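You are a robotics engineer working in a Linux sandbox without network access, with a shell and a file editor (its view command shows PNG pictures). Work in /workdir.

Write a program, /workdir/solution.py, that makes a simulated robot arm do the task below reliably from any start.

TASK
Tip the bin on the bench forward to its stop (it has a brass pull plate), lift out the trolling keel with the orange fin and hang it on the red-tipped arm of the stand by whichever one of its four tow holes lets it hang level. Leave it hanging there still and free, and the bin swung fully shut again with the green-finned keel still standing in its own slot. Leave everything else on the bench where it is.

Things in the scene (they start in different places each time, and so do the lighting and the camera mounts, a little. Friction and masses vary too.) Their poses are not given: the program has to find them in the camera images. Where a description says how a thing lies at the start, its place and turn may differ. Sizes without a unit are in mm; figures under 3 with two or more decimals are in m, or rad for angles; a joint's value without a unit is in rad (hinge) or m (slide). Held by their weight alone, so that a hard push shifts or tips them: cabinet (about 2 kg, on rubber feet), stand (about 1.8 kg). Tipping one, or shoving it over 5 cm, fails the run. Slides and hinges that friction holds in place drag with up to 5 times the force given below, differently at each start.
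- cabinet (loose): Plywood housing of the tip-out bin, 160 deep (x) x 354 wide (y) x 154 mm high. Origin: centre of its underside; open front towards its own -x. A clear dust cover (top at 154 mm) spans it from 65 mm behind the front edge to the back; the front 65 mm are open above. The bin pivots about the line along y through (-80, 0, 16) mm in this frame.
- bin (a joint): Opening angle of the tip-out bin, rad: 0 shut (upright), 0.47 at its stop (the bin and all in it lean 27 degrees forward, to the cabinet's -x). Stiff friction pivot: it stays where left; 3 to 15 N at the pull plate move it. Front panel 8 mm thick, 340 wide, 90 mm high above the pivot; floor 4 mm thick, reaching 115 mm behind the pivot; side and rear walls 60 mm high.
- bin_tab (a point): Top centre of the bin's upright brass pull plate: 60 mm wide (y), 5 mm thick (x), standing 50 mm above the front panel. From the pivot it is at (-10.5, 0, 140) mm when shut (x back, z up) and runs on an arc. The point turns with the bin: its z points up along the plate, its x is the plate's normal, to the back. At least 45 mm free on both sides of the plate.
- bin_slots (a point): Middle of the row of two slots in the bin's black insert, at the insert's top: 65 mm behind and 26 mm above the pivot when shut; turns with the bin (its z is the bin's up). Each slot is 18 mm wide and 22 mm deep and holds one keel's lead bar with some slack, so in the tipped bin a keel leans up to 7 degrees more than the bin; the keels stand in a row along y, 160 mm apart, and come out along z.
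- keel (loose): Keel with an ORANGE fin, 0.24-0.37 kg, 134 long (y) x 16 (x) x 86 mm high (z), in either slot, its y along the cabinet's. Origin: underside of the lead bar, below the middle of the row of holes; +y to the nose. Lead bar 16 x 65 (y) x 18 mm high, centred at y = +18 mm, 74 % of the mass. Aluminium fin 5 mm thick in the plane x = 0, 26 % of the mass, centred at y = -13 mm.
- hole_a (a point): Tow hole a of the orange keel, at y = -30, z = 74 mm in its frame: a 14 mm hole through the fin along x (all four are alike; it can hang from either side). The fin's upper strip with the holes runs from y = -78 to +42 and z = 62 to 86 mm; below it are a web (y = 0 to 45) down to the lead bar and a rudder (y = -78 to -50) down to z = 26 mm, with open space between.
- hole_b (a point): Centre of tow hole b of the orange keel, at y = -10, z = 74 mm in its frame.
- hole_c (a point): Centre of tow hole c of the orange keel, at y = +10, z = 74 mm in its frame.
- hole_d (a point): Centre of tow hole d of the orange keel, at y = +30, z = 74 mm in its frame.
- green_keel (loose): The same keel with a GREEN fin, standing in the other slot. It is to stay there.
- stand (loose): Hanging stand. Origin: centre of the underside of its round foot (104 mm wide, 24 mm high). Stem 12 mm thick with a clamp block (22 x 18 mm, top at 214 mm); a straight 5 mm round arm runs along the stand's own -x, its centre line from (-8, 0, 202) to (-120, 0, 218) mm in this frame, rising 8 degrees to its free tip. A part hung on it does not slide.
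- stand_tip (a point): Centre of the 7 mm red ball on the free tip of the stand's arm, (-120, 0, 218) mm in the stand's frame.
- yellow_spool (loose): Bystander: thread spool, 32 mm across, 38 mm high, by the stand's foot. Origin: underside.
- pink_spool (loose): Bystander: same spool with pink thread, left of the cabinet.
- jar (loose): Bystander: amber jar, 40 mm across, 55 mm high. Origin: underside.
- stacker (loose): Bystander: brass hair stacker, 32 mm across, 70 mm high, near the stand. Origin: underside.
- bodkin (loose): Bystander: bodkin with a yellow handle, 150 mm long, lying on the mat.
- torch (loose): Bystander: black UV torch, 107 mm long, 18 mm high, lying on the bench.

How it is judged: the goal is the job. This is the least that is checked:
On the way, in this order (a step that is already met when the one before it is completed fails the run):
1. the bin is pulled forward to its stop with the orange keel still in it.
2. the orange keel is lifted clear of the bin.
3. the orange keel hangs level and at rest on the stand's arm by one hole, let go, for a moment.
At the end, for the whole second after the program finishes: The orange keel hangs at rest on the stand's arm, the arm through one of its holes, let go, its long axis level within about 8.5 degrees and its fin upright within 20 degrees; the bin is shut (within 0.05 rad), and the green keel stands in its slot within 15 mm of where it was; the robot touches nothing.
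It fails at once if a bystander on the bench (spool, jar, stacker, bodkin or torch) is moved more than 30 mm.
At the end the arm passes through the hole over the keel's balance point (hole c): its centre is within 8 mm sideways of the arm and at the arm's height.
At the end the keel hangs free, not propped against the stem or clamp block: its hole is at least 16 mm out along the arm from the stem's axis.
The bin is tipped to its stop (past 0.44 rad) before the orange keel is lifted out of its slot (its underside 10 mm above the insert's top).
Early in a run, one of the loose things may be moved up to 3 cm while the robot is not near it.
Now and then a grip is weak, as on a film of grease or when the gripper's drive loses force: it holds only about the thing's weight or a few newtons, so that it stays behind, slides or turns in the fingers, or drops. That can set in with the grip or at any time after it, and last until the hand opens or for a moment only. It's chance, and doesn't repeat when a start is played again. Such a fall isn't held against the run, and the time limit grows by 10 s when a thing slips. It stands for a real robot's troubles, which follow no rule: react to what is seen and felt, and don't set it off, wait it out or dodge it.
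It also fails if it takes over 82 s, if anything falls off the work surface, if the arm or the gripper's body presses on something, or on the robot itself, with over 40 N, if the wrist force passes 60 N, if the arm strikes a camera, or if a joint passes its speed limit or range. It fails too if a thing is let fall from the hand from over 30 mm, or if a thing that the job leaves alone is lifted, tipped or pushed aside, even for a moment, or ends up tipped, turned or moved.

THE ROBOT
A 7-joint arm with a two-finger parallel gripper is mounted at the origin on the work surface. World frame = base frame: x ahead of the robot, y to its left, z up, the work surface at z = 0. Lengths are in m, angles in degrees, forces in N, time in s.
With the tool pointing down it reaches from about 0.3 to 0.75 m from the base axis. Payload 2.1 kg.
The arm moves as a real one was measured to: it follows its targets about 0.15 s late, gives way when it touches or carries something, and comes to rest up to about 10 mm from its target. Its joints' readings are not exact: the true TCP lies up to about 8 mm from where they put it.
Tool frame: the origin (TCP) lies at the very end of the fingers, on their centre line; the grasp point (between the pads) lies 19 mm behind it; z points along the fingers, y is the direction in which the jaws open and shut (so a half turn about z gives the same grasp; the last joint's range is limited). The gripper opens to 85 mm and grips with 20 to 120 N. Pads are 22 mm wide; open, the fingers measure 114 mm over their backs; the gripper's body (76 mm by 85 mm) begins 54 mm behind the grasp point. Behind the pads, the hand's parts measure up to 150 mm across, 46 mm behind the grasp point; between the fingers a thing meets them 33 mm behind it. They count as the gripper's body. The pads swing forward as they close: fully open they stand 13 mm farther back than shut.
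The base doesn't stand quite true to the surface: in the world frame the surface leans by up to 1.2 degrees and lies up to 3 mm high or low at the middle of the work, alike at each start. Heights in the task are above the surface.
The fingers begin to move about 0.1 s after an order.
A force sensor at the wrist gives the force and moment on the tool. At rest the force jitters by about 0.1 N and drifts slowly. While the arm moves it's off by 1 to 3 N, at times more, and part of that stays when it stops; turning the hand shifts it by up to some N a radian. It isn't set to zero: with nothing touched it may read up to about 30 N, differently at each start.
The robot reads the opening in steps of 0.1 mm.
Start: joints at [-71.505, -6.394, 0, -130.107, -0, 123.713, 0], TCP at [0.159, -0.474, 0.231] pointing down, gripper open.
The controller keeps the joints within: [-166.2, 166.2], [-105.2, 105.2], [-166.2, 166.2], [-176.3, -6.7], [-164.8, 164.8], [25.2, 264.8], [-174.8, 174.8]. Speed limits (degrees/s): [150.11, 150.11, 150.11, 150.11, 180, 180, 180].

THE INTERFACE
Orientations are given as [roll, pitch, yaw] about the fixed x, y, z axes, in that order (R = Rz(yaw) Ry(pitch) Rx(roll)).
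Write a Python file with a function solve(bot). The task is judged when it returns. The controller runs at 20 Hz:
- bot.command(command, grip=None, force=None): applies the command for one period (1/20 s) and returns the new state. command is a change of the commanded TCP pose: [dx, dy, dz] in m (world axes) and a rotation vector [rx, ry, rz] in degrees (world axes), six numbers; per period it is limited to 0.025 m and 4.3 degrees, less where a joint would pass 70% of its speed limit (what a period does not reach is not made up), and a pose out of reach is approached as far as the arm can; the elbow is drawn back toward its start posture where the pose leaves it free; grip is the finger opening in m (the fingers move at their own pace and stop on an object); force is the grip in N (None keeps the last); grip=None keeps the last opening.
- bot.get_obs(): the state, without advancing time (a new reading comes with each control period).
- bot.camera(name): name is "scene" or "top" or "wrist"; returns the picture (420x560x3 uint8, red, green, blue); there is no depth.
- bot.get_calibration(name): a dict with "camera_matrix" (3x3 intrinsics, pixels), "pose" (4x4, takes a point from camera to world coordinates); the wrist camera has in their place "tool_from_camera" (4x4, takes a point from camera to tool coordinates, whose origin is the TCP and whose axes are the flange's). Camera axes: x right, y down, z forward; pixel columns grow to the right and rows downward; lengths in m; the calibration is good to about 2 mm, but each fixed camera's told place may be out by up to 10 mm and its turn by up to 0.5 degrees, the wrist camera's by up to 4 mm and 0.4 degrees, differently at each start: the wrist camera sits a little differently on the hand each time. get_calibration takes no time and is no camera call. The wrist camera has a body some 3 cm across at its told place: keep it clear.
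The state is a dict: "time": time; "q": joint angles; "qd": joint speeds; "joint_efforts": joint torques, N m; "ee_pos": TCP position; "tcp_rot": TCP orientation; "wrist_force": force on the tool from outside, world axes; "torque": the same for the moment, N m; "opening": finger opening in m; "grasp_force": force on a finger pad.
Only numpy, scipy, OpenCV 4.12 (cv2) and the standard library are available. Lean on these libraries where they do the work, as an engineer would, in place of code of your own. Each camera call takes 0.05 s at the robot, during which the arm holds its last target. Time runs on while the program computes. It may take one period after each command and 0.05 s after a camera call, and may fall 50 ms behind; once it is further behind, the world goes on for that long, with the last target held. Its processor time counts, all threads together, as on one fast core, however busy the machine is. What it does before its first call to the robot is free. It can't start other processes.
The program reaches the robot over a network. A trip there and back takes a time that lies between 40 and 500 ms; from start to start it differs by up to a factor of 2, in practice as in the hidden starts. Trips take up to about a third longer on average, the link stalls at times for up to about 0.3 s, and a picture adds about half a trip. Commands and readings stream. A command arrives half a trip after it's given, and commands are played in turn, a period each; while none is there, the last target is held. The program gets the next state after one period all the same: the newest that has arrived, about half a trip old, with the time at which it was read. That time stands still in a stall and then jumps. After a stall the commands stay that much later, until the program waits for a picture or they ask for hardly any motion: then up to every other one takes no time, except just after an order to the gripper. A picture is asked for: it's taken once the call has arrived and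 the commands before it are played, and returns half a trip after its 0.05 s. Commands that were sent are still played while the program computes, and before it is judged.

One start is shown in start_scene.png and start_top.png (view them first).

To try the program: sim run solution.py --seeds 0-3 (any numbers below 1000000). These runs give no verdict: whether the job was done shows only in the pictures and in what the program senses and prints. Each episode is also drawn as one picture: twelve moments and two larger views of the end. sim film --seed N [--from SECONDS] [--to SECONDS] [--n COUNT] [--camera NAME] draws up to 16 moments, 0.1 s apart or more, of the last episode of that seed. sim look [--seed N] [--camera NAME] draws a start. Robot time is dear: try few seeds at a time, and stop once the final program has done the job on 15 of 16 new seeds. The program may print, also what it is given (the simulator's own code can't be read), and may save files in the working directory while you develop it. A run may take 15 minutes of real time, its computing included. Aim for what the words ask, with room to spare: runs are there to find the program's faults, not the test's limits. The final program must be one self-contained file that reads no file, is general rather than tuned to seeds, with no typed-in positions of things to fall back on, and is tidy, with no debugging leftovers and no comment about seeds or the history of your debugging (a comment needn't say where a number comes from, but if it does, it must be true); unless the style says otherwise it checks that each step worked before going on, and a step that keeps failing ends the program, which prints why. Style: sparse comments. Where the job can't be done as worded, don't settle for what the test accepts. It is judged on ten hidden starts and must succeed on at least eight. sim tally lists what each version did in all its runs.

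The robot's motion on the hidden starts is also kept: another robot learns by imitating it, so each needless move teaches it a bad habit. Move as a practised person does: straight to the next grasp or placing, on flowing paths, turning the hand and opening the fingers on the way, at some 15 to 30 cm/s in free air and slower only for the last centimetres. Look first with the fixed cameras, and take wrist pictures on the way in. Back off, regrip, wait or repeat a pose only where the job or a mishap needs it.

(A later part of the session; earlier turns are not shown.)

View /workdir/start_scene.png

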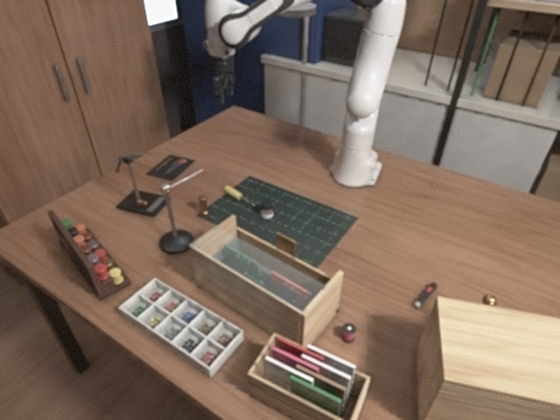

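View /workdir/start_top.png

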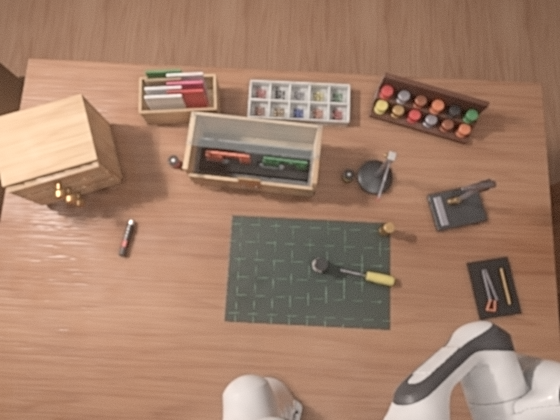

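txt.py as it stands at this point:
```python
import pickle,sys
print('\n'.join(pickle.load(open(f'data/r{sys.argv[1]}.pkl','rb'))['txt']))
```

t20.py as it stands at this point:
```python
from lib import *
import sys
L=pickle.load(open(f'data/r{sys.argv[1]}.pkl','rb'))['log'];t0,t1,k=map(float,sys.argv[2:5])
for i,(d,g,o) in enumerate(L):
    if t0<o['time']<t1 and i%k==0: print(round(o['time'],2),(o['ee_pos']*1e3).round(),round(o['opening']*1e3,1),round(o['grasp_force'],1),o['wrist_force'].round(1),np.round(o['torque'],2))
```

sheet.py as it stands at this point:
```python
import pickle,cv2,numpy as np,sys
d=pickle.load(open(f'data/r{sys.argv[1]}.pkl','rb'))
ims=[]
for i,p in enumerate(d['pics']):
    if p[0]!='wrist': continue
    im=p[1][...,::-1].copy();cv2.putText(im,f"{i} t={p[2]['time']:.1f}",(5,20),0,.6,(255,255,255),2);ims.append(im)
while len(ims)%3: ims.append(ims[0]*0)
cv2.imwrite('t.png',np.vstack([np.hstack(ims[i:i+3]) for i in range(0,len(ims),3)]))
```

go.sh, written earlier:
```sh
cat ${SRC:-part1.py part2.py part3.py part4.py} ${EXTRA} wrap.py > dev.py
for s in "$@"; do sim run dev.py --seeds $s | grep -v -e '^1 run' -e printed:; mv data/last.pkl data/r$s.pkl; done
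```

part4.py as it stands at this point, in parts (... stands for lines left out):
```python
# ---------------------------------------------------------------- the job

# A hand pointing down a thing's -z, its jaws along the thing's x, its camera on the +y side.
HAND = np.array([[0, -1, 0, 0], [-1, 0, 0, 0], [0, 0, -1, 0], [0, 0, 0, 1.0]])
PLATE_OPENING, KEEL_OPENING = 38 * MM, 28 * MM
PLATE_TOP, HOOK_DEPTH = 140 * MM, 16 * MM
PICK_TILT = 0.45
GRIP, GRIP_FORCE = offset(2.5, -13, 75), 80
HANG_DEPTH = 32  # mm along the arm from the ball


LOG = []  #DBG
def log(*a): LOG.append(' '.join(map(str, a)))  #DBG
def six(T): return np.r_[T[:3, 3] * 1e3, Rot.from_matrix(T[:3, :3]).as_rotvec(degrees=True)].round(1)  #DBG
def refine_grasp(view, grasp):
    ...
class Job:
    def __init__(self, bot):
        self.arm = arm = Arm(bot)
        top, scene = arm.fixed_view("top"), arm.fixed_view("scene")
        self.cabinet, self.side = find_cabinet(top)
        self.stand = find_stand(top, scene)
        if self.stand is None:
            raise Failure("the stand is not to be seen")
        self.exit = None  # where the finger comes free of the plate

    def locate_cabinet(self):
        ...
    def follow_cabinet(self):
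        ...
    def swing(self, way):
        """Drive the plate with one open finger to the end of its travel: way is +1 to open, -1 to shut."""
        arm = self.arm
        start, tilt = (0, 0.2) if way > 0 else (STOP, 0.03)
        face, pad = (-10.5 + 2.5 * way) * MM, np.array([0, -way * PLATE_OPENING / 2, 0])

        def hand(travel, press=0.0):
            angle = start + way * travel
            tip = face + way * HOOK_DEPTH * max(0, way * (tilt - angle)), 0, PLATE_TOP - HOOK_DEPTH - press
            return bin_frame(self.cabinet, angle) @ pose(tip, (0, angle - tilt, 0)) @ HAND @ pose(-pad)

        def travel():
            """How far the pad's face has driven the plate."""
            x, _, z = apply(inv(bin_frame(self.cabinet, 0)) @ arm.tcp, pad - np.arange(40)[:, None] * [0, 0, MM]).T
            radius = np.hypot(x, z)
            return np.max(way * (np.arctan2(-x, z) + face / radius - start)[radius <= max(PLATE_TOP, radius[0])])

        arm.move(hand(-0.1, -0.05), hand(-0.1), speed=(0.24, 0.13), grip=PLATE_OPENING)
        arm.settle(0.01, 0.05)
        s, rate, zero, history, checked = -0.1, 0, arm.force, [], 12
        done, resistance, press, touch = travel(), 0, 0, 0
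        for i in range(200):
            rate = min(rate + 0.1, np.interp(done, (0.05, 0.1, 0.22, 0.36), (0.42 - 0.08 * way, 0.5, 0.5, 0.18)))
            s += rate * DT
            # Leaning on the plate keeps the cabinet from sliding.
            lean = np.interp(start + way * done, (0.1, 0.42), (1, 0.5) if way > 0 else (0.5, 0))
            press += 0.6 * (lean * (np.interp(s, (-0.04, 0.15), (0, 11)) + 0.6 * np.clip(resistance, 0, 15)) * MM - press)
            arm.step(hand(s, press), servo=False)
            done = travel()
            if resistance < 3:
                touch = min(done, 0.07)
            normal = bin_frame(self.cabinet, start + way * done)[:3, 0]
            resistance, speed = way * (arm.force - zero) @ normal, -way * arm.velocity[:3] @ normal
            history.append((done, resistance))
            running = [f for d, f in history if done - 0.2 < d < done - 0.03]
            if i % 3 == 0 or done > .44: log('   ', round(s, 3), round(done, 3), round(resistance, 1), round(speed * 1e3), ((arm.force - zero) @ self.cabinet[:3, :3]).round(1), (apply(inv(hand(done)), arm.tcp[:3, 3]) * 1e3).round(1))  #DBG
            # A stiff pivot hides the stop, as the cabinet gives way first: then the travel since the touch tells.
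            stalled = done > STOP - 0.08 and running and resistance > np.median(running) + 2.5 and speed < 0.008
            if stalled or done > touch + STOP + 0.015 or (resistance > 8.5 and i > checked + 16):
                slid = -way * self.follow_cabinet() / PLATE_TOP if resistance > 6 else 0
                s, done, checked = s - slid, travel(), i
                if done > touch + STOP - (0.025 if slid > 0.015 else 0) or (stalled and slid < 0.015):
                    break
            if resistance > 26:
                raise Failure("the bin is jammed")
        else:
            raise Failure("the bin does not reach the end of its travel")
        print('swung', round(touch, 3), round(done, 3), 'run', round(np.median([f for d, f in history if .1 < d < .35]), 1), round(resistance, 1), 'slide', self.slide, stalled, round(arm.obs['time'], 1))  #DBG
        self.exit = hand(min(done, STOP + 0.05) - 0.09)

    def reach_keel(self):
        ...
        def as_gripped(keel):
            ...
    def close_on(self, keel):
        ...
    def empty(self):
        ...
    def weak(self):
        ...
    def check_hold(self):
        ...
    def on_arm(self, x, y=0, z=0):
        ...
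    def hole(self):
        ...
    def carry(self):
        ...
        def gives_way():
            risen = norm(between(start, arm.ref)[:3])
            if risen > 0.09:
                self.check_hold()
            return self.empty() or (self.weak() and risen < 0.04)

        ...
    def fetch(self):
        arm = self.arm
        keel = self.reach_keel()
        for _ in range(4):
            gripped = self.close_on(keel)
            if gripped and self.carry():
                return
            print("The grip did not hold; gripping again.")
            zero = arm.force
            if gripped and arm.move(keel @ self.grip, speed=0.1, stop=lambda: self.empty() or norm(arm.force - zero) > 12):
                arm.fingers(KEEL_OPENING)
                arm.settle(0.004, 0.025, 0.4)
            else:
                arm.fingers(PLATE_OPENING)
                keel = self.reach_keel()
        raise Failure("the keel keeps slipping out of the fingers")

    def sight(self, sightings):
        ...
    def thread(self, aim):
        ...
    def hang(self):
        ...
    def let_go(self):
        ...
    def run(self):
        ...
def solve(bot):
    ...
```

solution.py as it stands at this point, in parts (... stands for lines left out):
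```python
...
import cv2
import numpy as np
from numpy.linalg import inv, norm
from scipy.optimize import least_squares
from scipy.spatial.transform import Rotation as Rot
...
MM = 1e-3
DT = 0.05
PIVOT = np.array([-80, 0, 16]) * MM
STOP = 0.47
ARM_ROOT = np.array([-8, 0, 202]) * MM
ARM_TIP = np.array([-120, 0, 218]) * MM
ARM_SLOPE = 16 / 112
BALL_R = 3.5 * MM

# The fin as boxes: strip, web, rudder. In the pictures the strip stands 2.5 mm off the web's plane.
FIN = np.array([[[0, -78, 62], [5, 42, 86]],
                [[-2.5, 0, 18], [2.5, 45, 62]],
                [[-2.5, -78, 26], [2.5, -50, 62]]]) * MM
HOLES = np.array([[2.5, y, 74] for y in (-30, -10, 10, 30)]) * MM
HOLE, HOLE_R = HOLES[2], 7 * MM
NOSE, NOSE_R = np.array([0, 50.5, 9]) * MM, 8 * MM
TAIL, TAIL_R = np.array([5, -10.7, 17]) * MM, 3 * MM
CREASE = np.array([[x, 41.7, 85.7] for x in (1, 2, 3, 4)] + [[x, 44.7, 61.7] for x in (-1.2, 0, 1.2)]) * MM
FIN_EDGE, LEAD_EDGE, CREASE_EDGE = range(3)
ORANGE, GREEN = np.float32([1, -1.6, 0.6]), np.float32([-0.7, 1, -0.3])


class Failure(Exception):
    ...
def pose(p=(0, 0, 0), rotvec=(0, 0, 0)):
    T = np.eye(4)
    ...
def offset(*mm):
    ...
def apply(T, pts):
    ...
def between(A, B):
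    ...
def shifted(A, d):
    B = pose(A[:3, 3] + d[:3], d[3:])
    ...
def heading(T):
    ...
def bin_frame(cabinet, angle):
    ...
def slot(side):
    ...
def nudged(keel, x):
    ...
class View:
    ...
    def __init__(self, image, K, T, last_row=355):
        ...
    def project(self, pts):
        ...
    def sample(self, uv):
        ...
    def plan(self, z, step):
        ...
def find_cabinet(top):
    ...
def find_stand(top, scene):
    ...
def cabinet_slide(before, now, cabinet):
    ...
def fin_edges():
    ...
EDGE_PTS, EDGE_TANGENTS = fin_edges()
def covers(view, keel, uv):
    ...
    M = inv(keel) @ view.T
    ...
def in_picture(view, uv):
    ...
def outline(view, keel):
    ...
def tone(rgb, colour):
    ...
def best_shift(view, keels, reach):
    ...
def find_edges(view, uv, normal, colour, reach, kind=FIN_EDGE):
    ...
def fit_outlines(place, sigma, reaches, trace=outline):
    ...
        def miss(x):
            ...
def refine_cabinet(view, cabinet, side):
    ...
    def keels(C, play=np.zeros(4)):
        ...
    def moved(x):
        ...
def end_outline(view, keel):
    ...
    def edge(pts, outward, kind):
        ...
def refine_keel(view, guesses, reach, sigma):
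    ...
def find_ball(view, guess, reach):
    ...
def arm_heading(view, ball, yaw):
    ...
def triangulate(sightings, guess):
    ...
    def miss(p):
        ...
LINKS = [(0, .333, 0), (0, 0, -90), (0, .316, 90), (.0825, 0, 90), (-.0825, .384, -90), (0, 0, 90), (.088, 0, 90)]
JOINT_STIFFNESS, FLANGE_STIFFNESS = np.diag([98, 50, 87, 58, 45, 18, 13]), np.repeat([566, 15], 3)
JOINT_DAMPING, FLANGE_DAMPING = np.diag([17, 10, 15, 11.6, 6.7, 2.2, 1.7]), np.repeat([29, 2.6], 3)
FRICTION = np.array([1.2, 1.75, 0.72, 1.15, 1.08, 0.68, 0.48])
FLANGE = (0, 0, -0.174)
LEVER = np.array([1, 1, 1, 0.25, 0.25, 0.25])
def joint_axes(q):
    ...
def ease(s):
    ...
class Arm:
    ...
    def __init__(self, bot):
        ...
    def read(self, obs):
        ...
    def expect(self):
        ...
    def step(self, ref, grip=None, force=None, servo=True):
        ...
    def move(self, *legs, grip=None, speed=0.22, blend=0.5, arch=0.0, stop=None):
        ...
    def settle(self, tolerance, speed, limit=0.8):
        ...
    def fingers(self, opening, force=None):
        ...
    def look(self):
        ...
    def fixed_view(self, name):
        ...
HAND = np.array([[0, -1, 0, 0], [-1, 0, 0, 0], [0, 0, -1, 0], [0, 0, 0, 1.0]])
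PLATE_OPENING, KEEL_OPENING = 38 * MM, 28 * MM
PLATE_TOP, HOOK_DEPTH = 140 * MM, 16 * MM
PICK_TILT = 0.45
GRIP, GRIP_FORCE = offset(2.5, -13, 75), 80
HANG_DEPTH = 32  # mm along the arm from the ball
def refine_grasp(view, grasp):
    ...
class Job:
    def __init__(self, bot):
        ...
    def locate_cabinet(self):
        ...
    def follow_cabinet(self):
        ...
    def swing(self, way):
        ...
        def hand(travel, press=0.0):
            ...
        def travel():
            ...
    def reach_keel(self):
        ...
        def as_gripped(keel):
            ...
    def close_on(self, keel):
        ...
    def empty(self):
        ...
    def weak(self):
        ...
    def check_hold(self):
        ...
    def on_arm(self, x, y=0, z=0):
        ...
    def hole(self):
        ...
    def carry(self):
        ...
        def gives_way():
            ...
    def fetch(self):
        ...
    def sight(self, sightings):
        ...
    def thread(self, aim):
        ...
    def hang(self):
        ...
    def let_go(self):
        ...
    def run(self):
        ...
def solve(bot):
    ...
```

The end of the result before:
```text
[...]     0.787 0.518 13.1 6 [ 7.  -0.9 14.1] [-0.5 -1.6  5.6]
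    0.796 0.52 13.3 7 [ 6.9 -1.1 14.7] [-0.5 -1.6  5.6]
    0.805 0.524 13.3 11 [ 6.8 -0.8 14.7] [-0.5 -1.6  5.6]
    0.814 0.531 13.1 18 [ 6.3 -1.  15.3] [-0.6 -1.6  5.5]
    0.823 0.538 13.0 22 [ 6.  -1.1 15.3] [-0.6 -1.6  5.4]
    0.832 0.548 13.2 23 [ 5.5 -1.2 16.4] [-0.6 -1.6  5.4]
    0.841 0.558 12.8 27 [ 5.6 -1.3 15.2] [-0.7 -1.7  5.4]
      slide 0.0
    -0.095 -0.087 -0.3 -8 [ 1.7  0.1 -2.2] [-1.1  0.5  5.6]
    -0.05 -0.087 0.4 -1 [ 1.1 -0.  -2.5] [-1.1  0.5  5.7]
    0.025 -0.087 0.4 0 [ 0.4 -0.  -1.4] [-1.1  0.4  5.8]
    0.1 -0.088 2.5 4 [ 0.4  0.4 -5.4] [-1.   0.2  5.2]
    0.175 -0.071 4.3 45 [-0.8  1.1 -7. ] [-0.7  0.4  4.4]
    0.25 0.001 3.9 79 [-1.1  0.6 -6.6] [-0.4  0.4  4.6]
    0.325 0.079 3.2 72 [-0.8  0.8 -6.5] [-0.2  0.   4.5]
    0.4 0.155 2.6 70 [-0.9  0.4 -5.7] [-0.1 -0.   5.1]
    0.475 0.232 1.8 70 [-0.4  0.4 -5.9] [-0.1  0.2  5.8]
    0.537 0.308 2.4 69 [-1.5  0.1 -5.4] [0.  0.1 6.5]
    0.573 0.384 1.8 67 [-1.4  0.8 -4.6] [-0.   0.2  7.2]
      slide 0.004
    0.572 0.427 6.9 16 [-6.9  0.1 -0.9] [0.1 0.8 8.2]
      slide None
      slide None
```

```bash
cd /workdir && python3 - <<'E'
p=open('part4.py').read()
def r(a,b):
    global p
    assert a in p,a
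    p=p.replace(a,b)
r("""        self.exit = None  # where the finger comes free of the plate
""","""        self.exit = None  # where the finger comes free of the plate
        self.touch = 0  # the angle at which the finger found the shut bin's plate
""")
r("done, resistance, press, touch = travel(), 0, 0, 0","done, resistance, press, touch = travel(), 0, 0, -self.touch")
r("""            rate = min(rate + 0.1, np.interp(done, (0.05, 0.1, 0.22, 0.36), (0.42 - 0.08 * way, 0.5, 0.5, 0.18)))
""","""            if way > 0:
                pace = np.interp(done, (0.05, 0.1, 0.22, 0.36), (0.34, 0.5, 0.5, 0.18))
            else:
                pace = np.interp(s - touch - STOP, (-0.06, 0.07), (0.5, 0.13))
            rate = min(rate + 0.1, pace)
""")
r("""            if resistance < 3:
                touch = min(done, 0.07)""","""            if way > 0 and resistance < 3:
                touch = min(done, 0.09)""")
r("""            running = [f for d, f in history if done - 0.2 < d < done - 0.03]
""","""            running = np.median([f for d, f in history if done - 0.2 < d < done - 0.03] or resistance)
""")
r("stalled = done > STOP - 0.08 and running and resistance > np.median(running) + 2.5 and speed < 0.008","stalled = done > min(touch, 0) + STOP - 0.04 and resistance > running + 2.5 and speed < 0.008")
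r("""            if stalled or done > touch + STOP + 0.015 or (resistance > 8.5 and i > checked + 16):
                slid = -way * self.follow_cabinet() / PLATE_TOP if resistance > 6 else 0
""","""            if stalled or done > touch + STOP + 0.015 or (resistance > 8.5 and i > checked + 16):
                slid = -way * self.follow_cabinet() / PLATE_TOP if running > 5.5 else 0
""")
r("""        self.exit = hand(min(done""","""        self.touch = min(touch, done - STOP)
        self.exit = hand(min(done""")
open('part4.py','w').write(p)
E
bash go.sh 105 27 29 | grep -e ^seed -e swung -e slide -e seat -e Done -e Stop -e again -e slipped; for s in 105 29; do python3 txt.py $s | grep -v '^    \[' | tail -22; done
```

```text
seed 105: ran (28.67 s, 0.11 s of it while the program computed)
    swung 0.074 0.562 run 12.7 13.0 slide 0.0 False 8.3
    seat seated 19.4 [34.1 -0.2 -5.1] [-0.5  0.8  4.5]
    swung -0.074 0.396 run 1.2 3.5 slide 0.0 True 25.5
    end slide -0.001
    Done: the keel hangs on the stand and the bin is shut.
seed 105 drawn, picture: /workdir/pics/film_61_105.png
seed 27: ran (27.17 s, 0.41 s of it while the program computed)
    swung 0.065 0.541 run 12.2 13.6 slide -0.0015 False 7.9
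      slipped 0.63 [ 2.8 -0.5 -0.8  0.4  0.1  0.1]
    seat seated 18.9 [33.8  0.1 -4. ] [-1.1  1.7  5.5]
    swung -0.065 0.408 run 4.4 9.5 slide -0.0015 True 24.4
    end slide -0.002
    Done: the keel hangs on the stand and the bin is shut.
seed 27 drawn, picture: /workdir/pics/film_62_27.png
seed 29: ran (26.11 s, 0.11 s of it while the program computed)
    swung 0.039 0.52 run 12.3 13.4 slide -0.001 False 7.4
    seat seated 17.8 [29.7 -0.8 -3.2] [-0.7  1.1  2.9]
    swung -0.039 0.434 run 4.8 7.4 slide -0.001 True 23.4
    end slide -0.002
    Done: the keel hangs on the stand and the bin is shut.
seed 29 drawn, picture: /workdir/pics/film_63_29.png
    0.791 0.52 13.4 5 [ 7.7 -0.7 13.6] [-0.7 -1.9  6.5]
    0.8 0.523 13.5 9 [ 7.6 -0.6 14. ] [-0.7 -1.9  6.5]
    0.809 0.528 13.5 15 [ 7.2 -0.9 14.4] [-0.7 -1.9  6.5]
    0.818 0.534 13.3 17 [ 6.9 -1.  14.5] [-0.7 -1.9  6.4]
    0.827 0.543 13.5 23 [ 6.5 -1.4 15.3] [-0.7 -2.   6.4]
    0.836 0.552 13.3 24 [ 5.9 -1.2 15.8] [-0.8 -2.   6.3]
    0.845 0.562 13.0 24 [ 5.1 -1.2 16.3] [-0.7 -2.   6.2]
      slide 0.0
    -0.095 -0.089 -0.2 -3 [ 2.9 -0.3 -4.2] [-0.5  0.3  5.9]
    -0.05 -0.09 -0.2 0 [ 2.8  0.1 -4.1] [-0.7  0.3  6. ]
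    0.025 -0.09 -0.2 1 [ 2.3  0.2 -3.4] [-0.7  0.3  6. ]
    0.1 -0.088 1.1 5 [ 1.8  0.8 -5. ] [-0.6  0.3  6. ]
    0.175 -0.081 4.1 24 [ 0.6  0.8 -8.7] [-0.4  0.5  5.1]
    0.25 -0.021 3.6 76 [ 0.5  0.7 -8.6] [-0.2  0.4  5.5]
    0.325 0.058 2.6 74 [ 0.9  1.  -8.5] [-0.   0.1  5.4]
    0.393 0.136 1.9 69 [ 0.9  0.7 -8.2] [0.1 0.1 5.7]
    0.437 0.212 1.4 70 [ 0.9  1.  -8.8] [0.2 0.2 6.5]
    0.465 0.288 0.5 69 [ 0.9  0.5 -7.3] [0.2 0.2 7. ]
    0.484 0.356 0.5 54 [ 0.3  0.2 -7.2] [0.2 0.2 7.7]
    0.504 0.395 2.1 -2 [-1.7 -0.  -4.8] [0.2 0.3 8.1]
    0.523 0.396 3.5 -1 [-3.1  0.4 -4.4] [0.3 0.5 8.3]
      slide -0.001
    0.741 0.479 12.8 28 [ 6.7 -1.1 15.1] [-0.2 -1.3  5.6]
    0.75 0.489 12.4 19 [ 6.4 -0.9 14.3] [-0.2 -1.4  5.6]
    0.759 0.496 12.8 11 [ 6.8 -1.2 14.4] [-0.2 -1.4  5.5]
    0.768 0.5 12.7 12 [ 6.3 -1.2 14.9] [-0.2 -1.4  5.5]
    0.777 0.506 12.8 14 [ 6.1 -1.2 15.4] [-0.2 -1.4  5.5]
    0.786 0.512 12.9 17 [ 5.8 -1.3 16.1] [-0.2 -1.5  5.5]
    0.795 0.519 13.1 20 [ 6.2 -0.8 15.5] [-0.2 -1.5  5.5]
    0.804 0.528 13.4 12 [ 5.  -2.  18.1] [-0.3 -1.6  5.6]
      slide -0.001
    -0.095 -0.082 0.1 8 [-0.4 -0.1  0.4] [0.6 0.1 5.3]
    -0.05 -0.078 -0.2 1 [-0.1  0.1  0.5] [-0.5  0.2  5.1]
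    0.025 -0.069 0.5 19 [-0.6 -0.   0. ] [-0.8  0.2  5. ]
    0.1 -0.039 4.4 7 [-3.5  0.3 -2.8] [-0.3  0.1  3.5]
    0.175 -0.017 5.5 51 [-4.1  0.7 -4. ] [0.2 0.4 1.6]
    0.25 0.054 4.8 78 [-4.1  0.8 -2.8] [0.4 0.  1.4]
    0.325 0.135 4.8 72 [-4.   0.6 -3.1] [ 0.4 -0.   1.9]
    0.399 0.214 5.3 73 [-5.   0.6 -1.9] [0.4 0.2 2.6]
    0.454 0.287 4.2 71 [-4.2 -0.1 -0.5] [0.4 0.1 3. ]
    0.488 0.366 4.6 63 [-4.9  1.   2.5] [0.4 0.1 3.4]
    0.51 0.42 3.8 39 [-4.   0.2  3.5] [0.3 0.1 3.6]
    0.53 0.434 7.4 0 [-7.6  0.1  5.9] [0.4 0.2 3.6]
      slide -0.002
```

```bash
cd /workdir && bash go.sh 101 106 107 | grep -v -e peaks -e drawn -e '  at ' -e '  stand'
```

```text
seed 101: ran (25.11 s, 0.12 s of it while the program computed)
    cab [589.6  45.2   4.7  -0.   -0.1   3.6] -1 [-1.6 -2.2  4.7 -0.  -0.1  0.6] 0.69
    swung 0.037 0.517 run 12.1 13.2 slide -0.001 False 7.4
    keel [-3.6 -0.1  2.3 -0.1 -1.4  0.1] 0.74 roll -0.31
    grasp 3.2 79 [-0.7  0.  -0.3  0.  -0.1  0. ]
      held 0.69 [-0.9 -0.8  0.  -0.2 -0.4 -0.1] [-23.3  -0.8  -5.5]
    ball [ 374.7 -288.3  222.6    0.     0.    -8.7] [array([-0., -0.])] [-71.6  15.    4.5]
      held 0.69 [-0.9 -0.8 -0.1 -0.2 -0.4 -0.1] [-23.3  -0.8  -5.6]
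    ball [ 376.6 -288.4  218.7    0.     0.    -8.5] [array([ 0.4, -1.5]), array([-0. ,  0.1])] [-25.7   0.8   3.6]
    seat seated 17.5 [29.   0.1 -2.4] [-0.2  0.3  4.3]
    hung [ 2.6  0.2 -1.1  0.3 -1.9 -0.6] 0.87 [ 0.1 -1.7 -9.1]
    swung -0.037 0.428 run 4.6 7.2 slide -0.001 True 22.5
    end slide -0.002
    Done: the keel hangs on the stand and the bin is shut.
seed 106: ran (27.05 s, 0.06 s of it while the program computed)
    cab [589.8  87.4   6.4  -0.2  -0.1  -0.7] 1 [-2.2  6.9  6.4 -0.2 -0.1 -0.7] 0.64
    swung 0.036 0.518 run 12.2 12.7 slide -0.0005 False 8.1
    keel [-3.3  4.9  2.6  0.2 -1.8  0.4] 0.67 roll 0.2
    grasp 3.2 80 [ 0.5  0.   0.4  0.  -0.2  0. ]
      held 0.8 [ 0.5 -1.1  0.5 -0.1 -0.8 -0. ] [-21.8  -1.1 -15.8]
    ball [ 383.9 -304.   224.4    0.     0.     0.2] [array([0., 0.])] [-76.2   4.    6.1]
      held 0.76 [ 0.3 -1.1  0.7 -0.1 -0.6 -0. ] [-22.   -1.1 -15.6]
    ball [ 386.  -305.5  219.7    0.     0.     1.4] [array([-0.3, -2.4]), array([0. , 0.1])] [-25.4   2.3   2.8]
    seat seated 19.0 [29.3  0.  -2.2] [-0.7  1.3  3.3]
    hung [ 5.5  0.7  3.9 -0.1 -2.  -0.2] 0.79 [ 0.  -1.9  1.2]
    swung -0.036 0.43 run 5.2 7.6 slide -0.0005 True 24.4
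    end slide -0.002
    Done: the keel hangs on the stand and the bin is shut.
seed 107: ran (25.92 s, 0.05 s of it while the program computed)
    cab [625.3 158.9   3.2  -0.2  -0.1   6.7] -1 [ 4.4 14.   3.2 -0.2 -0.1  0.7] 0.73
    swung 0.04 0.519 run 11.8 13.0 slide -0.001 False 7.7
    keel [-0.4  4.3  1.3  0.3 -1.6  0.5] 0.86 roll 0.29
    grasp 3.5 80 [ 1.3  0.  -0.2  0.   0.   0. ]
      held 0.75 [ 0.4 -1.4 -0.9 -0.   0.  -0.4] [-20.6  -1.4 -19.6]
    ball [ 439.1 -201.5  221.2    0.     0.   -13.4] [array([-0.,  0.])] [-76.8  -5.5   6.1]
      held 0.74 [ 0.3 -1.3 -0.1 -0.2  0.  -0.2] [-20.7  -1.3 -18.9]
    ball [ 439.5 -201.3  219.7    0.     0.   -13. ] [array([-0.4, -2.6]), array([0. , 0.2])] [-20.2  -1.7   1.2]
    seat seated 18.3 [31.5  0.2 -4.2] [0.  1.  2.7]
    hung [ 1.8 -0.4  2.8 -0.3 -1.3 -0. ] 0.6 [ -0.4  -1.1 -13.1]
    swung -0.04 0.421 run 4.2 6.8 slide -0.001 True 23.3
    end slide -0.003
    Done: the keel hangs on the stand and the bin is shut.
```

```bash
cd /workdir && cat > extra_weak.py <<'E'

_s0=solve
def solve(bot):
    class W:
        n=0;state=0
        def __getattr__(s,k): return getattr(bot,k)
        def command(s,d,grip=None,force=None):
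            if grip==0 and s.state==0: s.state=1
            if s.state==1:
                s.n+=1
                if s.n>=9: grip=.0056 if grip in(None,0) else grip
                if grip and grip>.02: s.state=2;s.n=0
            elif s.state==2 and (grip==0 or s.n):
                s.n+=1
                if s.n in(62,63,64): grip=.0052
                if s.n==65: grip=0
            return bot.command(d,grip=grip,force=force)
    _s0(W())
E
EXTRA=extra_weak.py bash go.sh 28 | grep -v -e peaks  -e '  at ' -e '  stand'; python3 t20.py 28 10.5 18 3
```

```text
seed 28: ran (15.6 s, 0.27 s of it while the program computed)
    cab [582.4  69.1   3.6  -0.1  -0.2   6.1] 1 [ -0.8 -11.    3.6  -0.1  -0.2  -2.9] 0.62
    swung 0.024 0.502 run 12.1 13.4 slide -0.001 False 7.3
    keel [-2.5  2.5 -0.2  0.3 -1.6  0. ] 0.82 roll 0.28
    grasp 3.3 79 [-0.5  0.   2.5  0.   0.   0. ]
    The grip did not hold; gripping again.
    keel [17.1  8.  -4.7  0.2 -5.5  0.3] 0.3 roll 0.28
    keel [11.   6.  -7.4  0.  -1.1  0. ] 0.31 roll 0.28
    keel [13.8  8.2 -4.8  0.4 -2.8  0. ] 0.35 roll 0.28
    Stopped: the orange keel is not standing in its slot in the tipped bin
seed 28 drawn, picture: /workdir/pics/film_67_28.png
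10.55 [517. 137. 121.] 28.1 0.0 [-6.6  3.  10.1] [ 0.06  0.68 -0.19]
10.7 [521. 139. 106.] 28.1 0.0 [-6.9  3.6 10.7] [ 0.09  0.68 -0.17]
10.85 [522. 141. 103.] 28.1 0.0 [-7.3  3.9 11.4] [ 0.08  0.67 -0.18]
11.0 [524. 142. 104.] 28.1 0.0 [-7.4  3.8 11.5] [ 0.09  0.67 -0.18]
11.38 [523. 140. 111.] 3.3 79.1 [-5.   5.   8.8] [ 0.52 -0.01  0.02]
11.53 [524. 139. 112.] 3.3 78.7 [-6.7  4.7  8.9] [ 0.43  0.9  -0.08]
11.68 [523. 139. 111.] 3.3 78.6 [-2.9  5.3  7.3] [ 0.56 -0.13  0.12]
11.82 [520. 139. 115.] 5.6 0.9 [-7.2  4.5  9.3] [ 0.26  1.06 -0.2 ]
11.97 [512. 138. 127.] 5.6 0.3 [-8.3  4.  10.8] [ 0.1   0.84 -0.22]
12.12 [511. 139. 140.] 5.6 0.0 [-7.6  4.2 13.1] [ 0.08  0.62 -0.17]
12.28 [513. 138. 135.] 5.6 0.0 [-7.9  4.4 12. ] [ 0.08  0.71 -0.2 ]
12.43 [520. 137. 130.] 5.6 5.0 [-10.    3.6  21. ] [-0.5   0.13 -0.34]
12.57 [526. 138. 128.] 20.1 7.5 [-6.6  3.8 27.3] [-0.96 -1.47 -0.16]
12.72 [525. 137. 123.] 37.9 0.0 [-7.2  4.4 11.3] [ 0.08  0.71 -0.2 ]
12.88 [521. 138. 111.] 38.0 0.0 [-7.9  4.5 10.4] [ 0.12  0.73 -0.18]
13.03 [520. 137. 112.] 38.0 0.0 [-6.6  4.  10.9] [ 0.1   0.66 -0.17]
13.18 [514. 137. 121.] 38.0 0.0 [-7.   4.8 10.5] [ 0.11  0.68 -0.18]
13.32 [503. 135. 143.] 38.0 0.0 [-7.5  4.  10.9] [ 0.09  0.67 -0.18]
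13.47 [491. 133. 167.] 38.0 0.0 [-7.5  4.1 12.5] [ 0.08  0.68 -0.19]
13.62 [485. 131. 178.] 38.0 0.0 [-7.8  4.2 12. ] [ 0.08  0.71 -0.19]
13.78 [483. 129. 176.] 38.0 0.0 [-7.4  4.  11.5] [ 0.09  0.71 -0.19]
```

```bash
cd /workdir && python3 sheet.py 28
```

View /workdir/t.png

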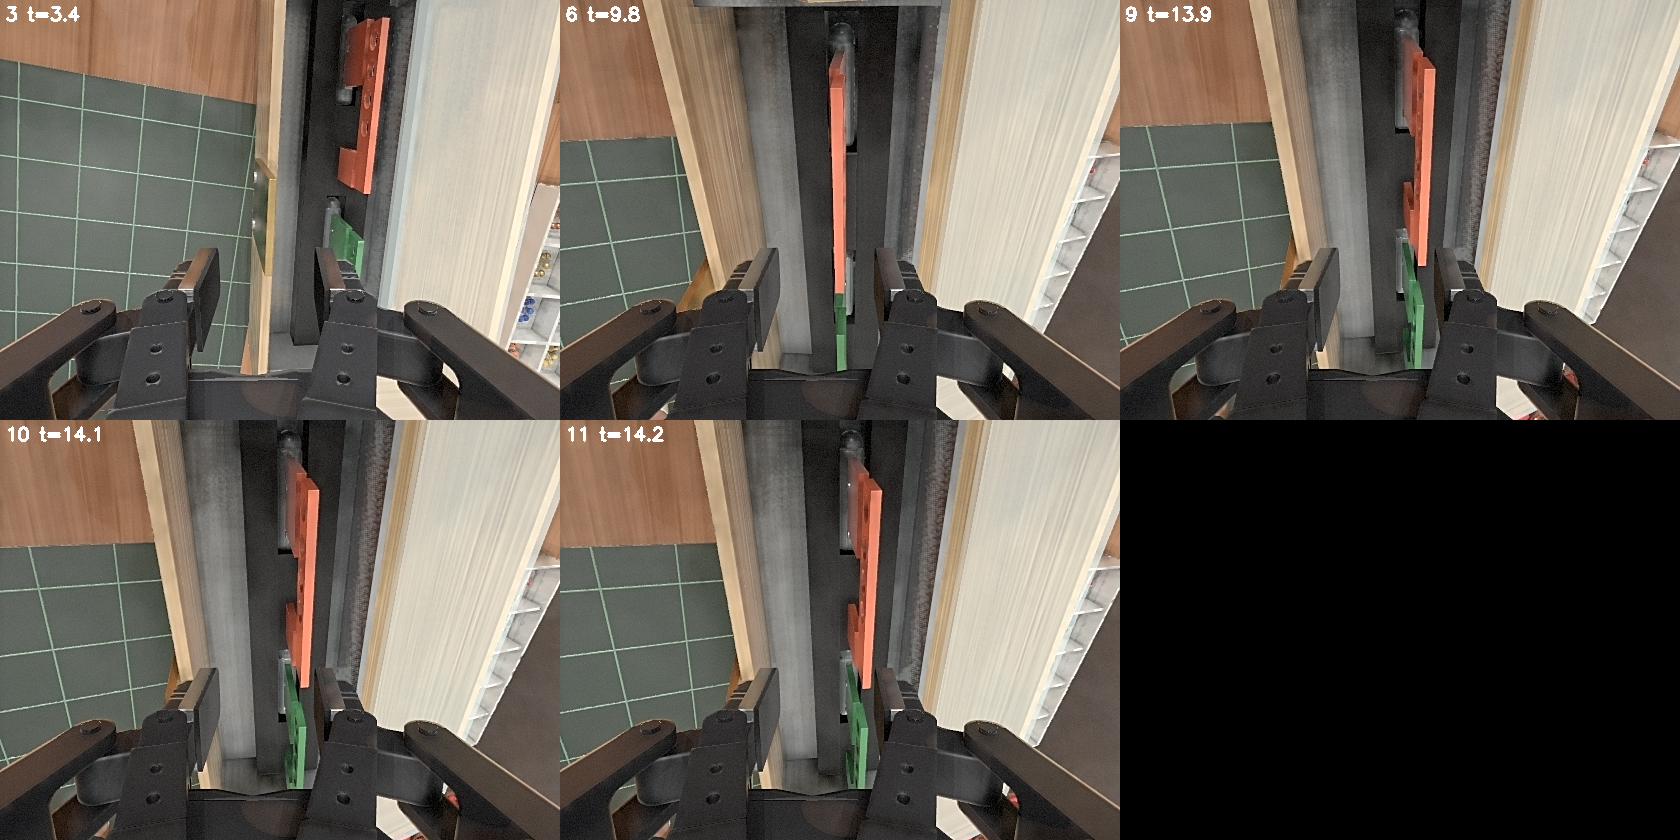

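```bash
cd /workdir && python3 - <<'E'
p=open('part4.py').read()
def r(a,b):
    global p
    assert a in p,a
    p=p.replace(a,b)
r("return self.empty() or (self.weak() and risen < 0.04)","return self.empty() or (self.weak() and risen < SLOT_DEPTH)")
r("PICK_TILT = 0.45\n","PICK_TILT, SLOT_DEPTH = 0.45, 22 * MM\n")
a=p.index("            gripped = self.close_on(keel)");b=p.index('        raise Failure("the keel keeps')
p=p[:a]+'''            gripped = self.close_on(keel)
            if gripped and self.carry():
                return
            print("The grip did not hold; gripping again.")
            still_in_slot = gripped and not self.empty()
            arm.fingers(KEEL_OPENING)
            if still_in_slot:
                arm.move(keel @ self.grip, speed=0.1)
                arm.settle(0.004, 0.025, 0.4)
            else:
                keel = self.reach_keel()
'''+p[b:]
open('part4.py','w').write(p)
E
sed -i 's/s.n>=9/s.n>=7/' extra_weak.py; EXTRA=extra_weak.py bash go.sh 28 | grep -v -e peaks  -e '  at ' -e '  stand'; python3 t20.py 28 11.2 17 3
```

```text
seed 28: ran (18.09 s, 0.11 s of it while the program computed)
    cab [582.4  69.1   3.6  -0.1  -0.2   6.1] 1 [ -0.8 -11.    3.6  -0.1  -0.2  -2.9] 0.62
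    swung 0.024 0.502 run 12.1 13.4 slide -0.001 False 7.3
    keel [-2.5  2.5 -0.2  0.3 -1.6  0. ] 0.82 roll 0.28
    grasp 3.3 79 [-0.5  0.   2.5  0.   0.   0. ]
    The grip did not hold; gripping again.
    grasp 3.6 79 [ 1.4  0.  -2.5  0.  -0.2  0. ]
    Stopped: the keel has fallen out of the fingers, and cannot be picked up from where it lies
seed 28 drawn, picture: /workdir/pics/film_68_28.png
11.38 [523. 140. 111.] 3.3 79.1 [-5.   5.   8.8] [ 0.52 -0.01  0.02]
11.53 [524. 139. 112.] 3.3 78.7 [-6.7  4.7  8.9] [ 0.43  0.9  -0.08]
11.68 [523. 139. 111.] 3.9 52.6 [-3.2  5.2  7.6] [ 0.5  -0.08  0.09]
11.82 [518. 138. 114.] 5.6 6.2 [-4.4  5.1  7. ] [0.5  0.32 0.04]
11.97 [515. 138. 125.] 20.2 0.0 [-7.9  4.2 12.1] [ 0.08  0.65 -0.19]
12.12 [514. 137. 132.] 28.1 0.0 [-7.4  4.  11.7] [ 0.09  0.67 -0.19]
12.28 [512. 136. 131.] 28.1 0.0 [-7.6  4.1 11.5] [ 0.09  0.7  -0.2 ]
12.43 [513. 136. 128.] 28.1 0.0 [-7.8  3.6 11.6] [ 0.08  0.7  -0.19]
12.57 [517. 138. 121.] 28.1 0.0 [-7.   4.  11.6] [ 0.09  0.69 -0.19]
12.72 [521. 139. 110.] 28.1 0.0 [-7.   4.4 10.9] [ 0.1   0.68 -0.18]
12.88 [522. 139. 105.] 28.1 0.0 [-7.5  4.1 10.8] [ 0.1   0.69 -0.18]
13.26 [525. 141. 106.] 3.6 79.1 [-7.6  4.   9.3] [ 0.24  1.04 -0.17]
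13.41 [525. 141. 106.] 3.6 79.5 [-8.   3.9 11.5] [ 0.1   0.83 -0.24]
13.56 [524. 141. 107.] 3.6 78.7 [-3.4  5.   7. ] [ 0.62 -0.03  0.16]
13.71 [521. 140. 112.] 3.6 78.8 [-4.2  4.8  7.6] [0.42 0.16 0.06]
13.86 [515. 139. 124.] 3.6 78.8 [-4.8  3.7  7.6] [0.38 0.23 0.04]
14.01 [502. 138. 141.] 3.6 79.0 [-7.9  4.1  7.7] [ 0.28  1.11 -0.18]
14.16 [492. 135. 162.] 3.6 79.1 [-7.9  4.5  7.4] [ 0.31  1.03 -0.19]
14.31 [489. 131. 184.] 3.6 79.0 [-6.7  4.9  8.5] [ 0.26  0.73 -0.16]
14.46 [488. 128. 201.] 3.6 79.0 [-7.2  3.1  7.2] [ 0.29  0.51 -0.16]
14.61 [485. 126. 219.] 3.6 79.0 [-7.4  4.   7.9] [ 0.36  0.28 -0.13]
14.76 [482. 119. 233.] 3.6 79.0 [-6.4  4.8  8.2] [ 0.45  0.08 -0.12]
14.91 [478.  98. 240.] 3.6 79.0 [-6.7  5.2  7.2] [ 0.46 -0.03 -0.13]
15.06 [472.  66. 240.] 3.6 79.0 [-5.7  4.3  7.9] [ 0.43 -0.27 -0.09]
15.21 [460.  25. 241.] 3.6 79.0 [-7.1  4.8  8.2] [ 0.39 -0.19 -0.11]
15.36 [444. -23. 243.] 3.6 79.1 [-7.5  4.9  8. ] [ 0.29 -0.17 -0.12]
15.51 [428. -70. 243.] 3.6 79.0 [-6.4  4.1  8.4] [ 0.24 -0.16 -0.12]
15.66 [ 414. -114.  243.] 3.6 79.0 [-7.2  3.9  9. ] [ 0.23 -0.18 -0.12]
15.81 [ 402. -156.  241.] 3.6 79.0 [-6.4  5.2  8.1] [ 0.33 -0.21 -0.1 ]
15.96 [ 388. -200.  238.] 3.6 79.0 [-7.   3.4  7.2] [ 0.24 -0.21 -0.11]
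16.11 [ 376. -239.  231.] 3.6 79.0 [-7.7  3.   8.9] [ 0.07 -0.15 -0.11]
16.26 [ 369. -262.  220.] 3.6 79.0 [-6.9  3.1  7.7] [ 0.14 -0.16 -0.11]
16.41 [ 369. -271.  218.] 5.2 0.0 [-6.9  3.2 10.8] [ 0.08 -0.14 -0.1 ]
16.56 [ 373. -271.  221.] 0.0 0.0 [-6.9  3.9 11.6] [ 0.13 -0.14 -0.11]
```

View /workdir/pics/film_68_28.png

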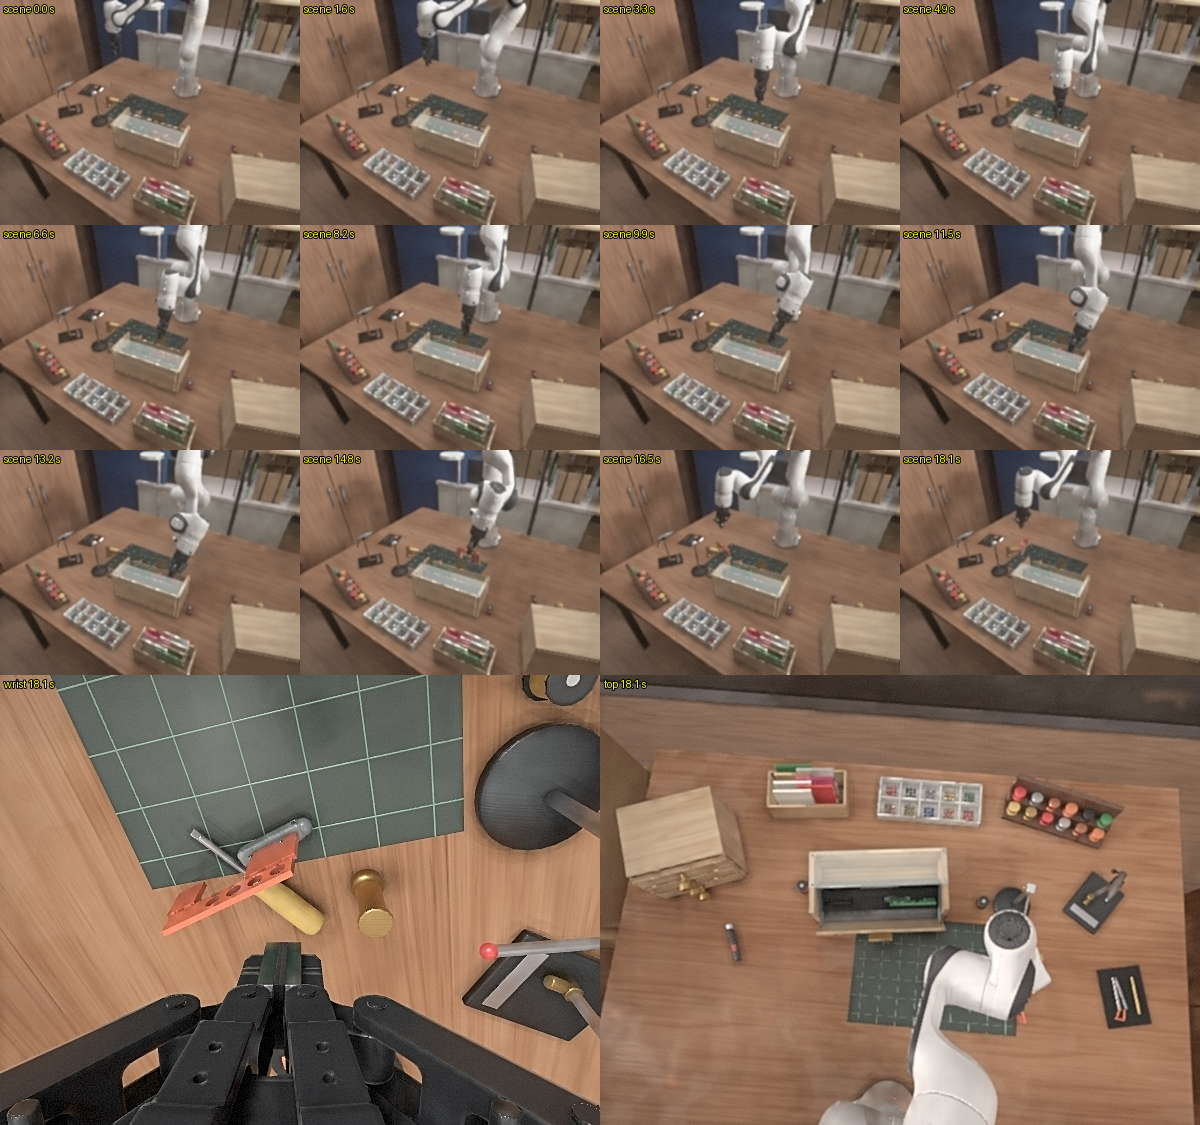

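```bash
cd /workdir && python3 - <<'E'
p=open('part1.py').read()
p=p.replace("NOSE, NOSE_R =","# The lead bar's round nose and tail corner, and the creases at the fin's nose.\nNOSE, NOSE_R =")
open('part1.py','w').write(p)
E
cat part1.py part2.py part3.py part4.py | grep -v '#DBG' > solution.py; grep -n -i -e 'log(' -e 'six(' -e seed -e DBG -e 'open(' solution.py; sed -n 1,34p solution.py; sim run solution.py --seeds 200-207 | grep -v -e drawn -e printed:; sim tally | tail -1
```

```text
"""Tip the bin, hang the orange keel on the stand by its balance hole, and shut the bin."""
import cv2
import numpy as np
from numpy.linalg import inv, norm
from scipy.optimize import least_squares
from scipy.spatial.transform import Rotation as Rot

cv2.setNumThreads(1)
MM = 1e-3
DT = 0.05

PIVOT = np.array([-80, 0, 16]) * MM
STOP = 0.47
ARM_ROOT = np.array([-8, 0, 202]) * MM
ARM_TIP = np.array([-120, 0, 218]) * MM
ARM_SLOPE = 16 / 112
BALL_R = 3.5 * MM

# The fin as boxes: strip, web, rudder. In the pictures the strip stands 2.5 mm off the web's plane.
FIN = np.array([[[0, -78, 62], [5, 42, 86]],
                [[-2.5, 0, 18], [2.5, 45, 62]],
                [[-2.5, -78, 26], [2.5, -50, 62]]]) * MM
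HOLES = np.array([[2.5, y, 74] for y in (-30, -10, 10, 30)]) * MM
HOLE, HOLE_R = HOLES[2], 7 * MM
# The lead bar's round nose and tail corner, and the creases at the fin's nose.
NOSE, NOSE_R = np.array([0, 50.5, 9]) * MM, 8 * MM
TAIL, TAIL_R = np.array([5, -10.7, 17]) * MM, 3 * MM
CREASE = np.array([[x, 41.7, 85.7] for x in (1, 2, 3, 4)] + [[x, 44.7, 61.7] for x in (-1.2, 0, 1.2)]) * MM
FIN_EDGE, LEAD_EDGE, CREASE_EDGE = range(3)
ORANGE, GREEN = np.float32([1, -1.6, 0.6]), np.float32([-0.7, 1, -0.3])


class Failure(Exception):
    pass
seed 200: ran (42.13 s, 2.08 s of it while the program computed)
  peaks (forces smoothed over 0.04 s; joint_speed as a share of its limit): {'wrist_N': 16.35, 'joint_speed': 0.34}
    The keel has slipped in the fingers; allowing for it.
    Threading stopped (low); trying again.
    The keel has slipped in the fingers; allowing for it.
    Threading stopped (low); trying again.
    Threading stopped (low); trying again.
    Threading stopped (low); trying again.
    Threading stopped (high); trying again.
    Threading stopped (low); trying again.
    Stopped: the stand's arm does not go through the hole
seed 201: ran (25.59 s, 0.05 s of it while the program computed)
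  peaks (forces smoothed over 0.04 s; joint_speed as a share of its limit): {'wrist_N': 17.89, 'joint_speed': 0.4}
    Done: the keel hangs on the stand and the bin is shut.
seed 202: ran (25.79 s, 0.1 s of it while the program computed)
  peaks (forces smoothed over 0.04 s; joint_speed as a share of its limit): {'wrist_N': 16.66, 'joint_speed': 0.45}
    Done: the keel hangs on the stand and the bin is shut.
seed 203: ran (26.54 s, 0.1 s of it while the program computed)
  peaks (forces smoothed over 0.04 s; joint_speed as a share of its limit): {'wrist_N': 17.28, 'joint_speed': 0.52}
    Done: the keel hangs on the stand and the bin is shut.
seed 204: ran (26.87 s, 0.32 s of it while the program computed)
  peaks (forces smoothed over 0.04 s; joint_speed as a share of its limit): {'wrist_N': 18.01, 'joint_speed': 0.33}
    The keel has slipped in the fingers; allowing for it.
    Done: the keel hangs on the stand and the bin is shut.
seed 205: ran (26.17 s, 0.15 s of it while the program computed)
  peaks (forces smoothed over 0.04 s; joint_speed as a share of its limit): {'wrist_N': 17.3, 'joint_speed': 0.35}
    Done: the keel hangs on the stand and the bin is shut.
seed 206: ran (20.98 s, 0.05 s of it while the program computed)
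  peaks (forces smoothed over 0.04 s; joint_speed as a share of its limit): {'wrist_N': 20.56, 'joint_speed': 0.33}
    Stopped: the keel is not seen hanging level on the arm
seed 207: ran (28.47 s, 0.64 s of it while the program computed)
  peaks (forces smoothed over 0.04 s; joint_speed as a share of its limit): {'wrist_N': 17.22, 'joint_speed': 0.51}
    The keel has slipped in the fingers; allowing for it.
    Threading stopped (low); trying again.
    Threading stopped (low); trying again.
    Stopped: the keel is not seen hanging level on the arm
8 run
version 22, solution.py as it stands: 8 runs, on seeds 200-207; peak wrist force 21 N, highest fall 0 mm, largest shift of a thing to be left alone 54 mm
```

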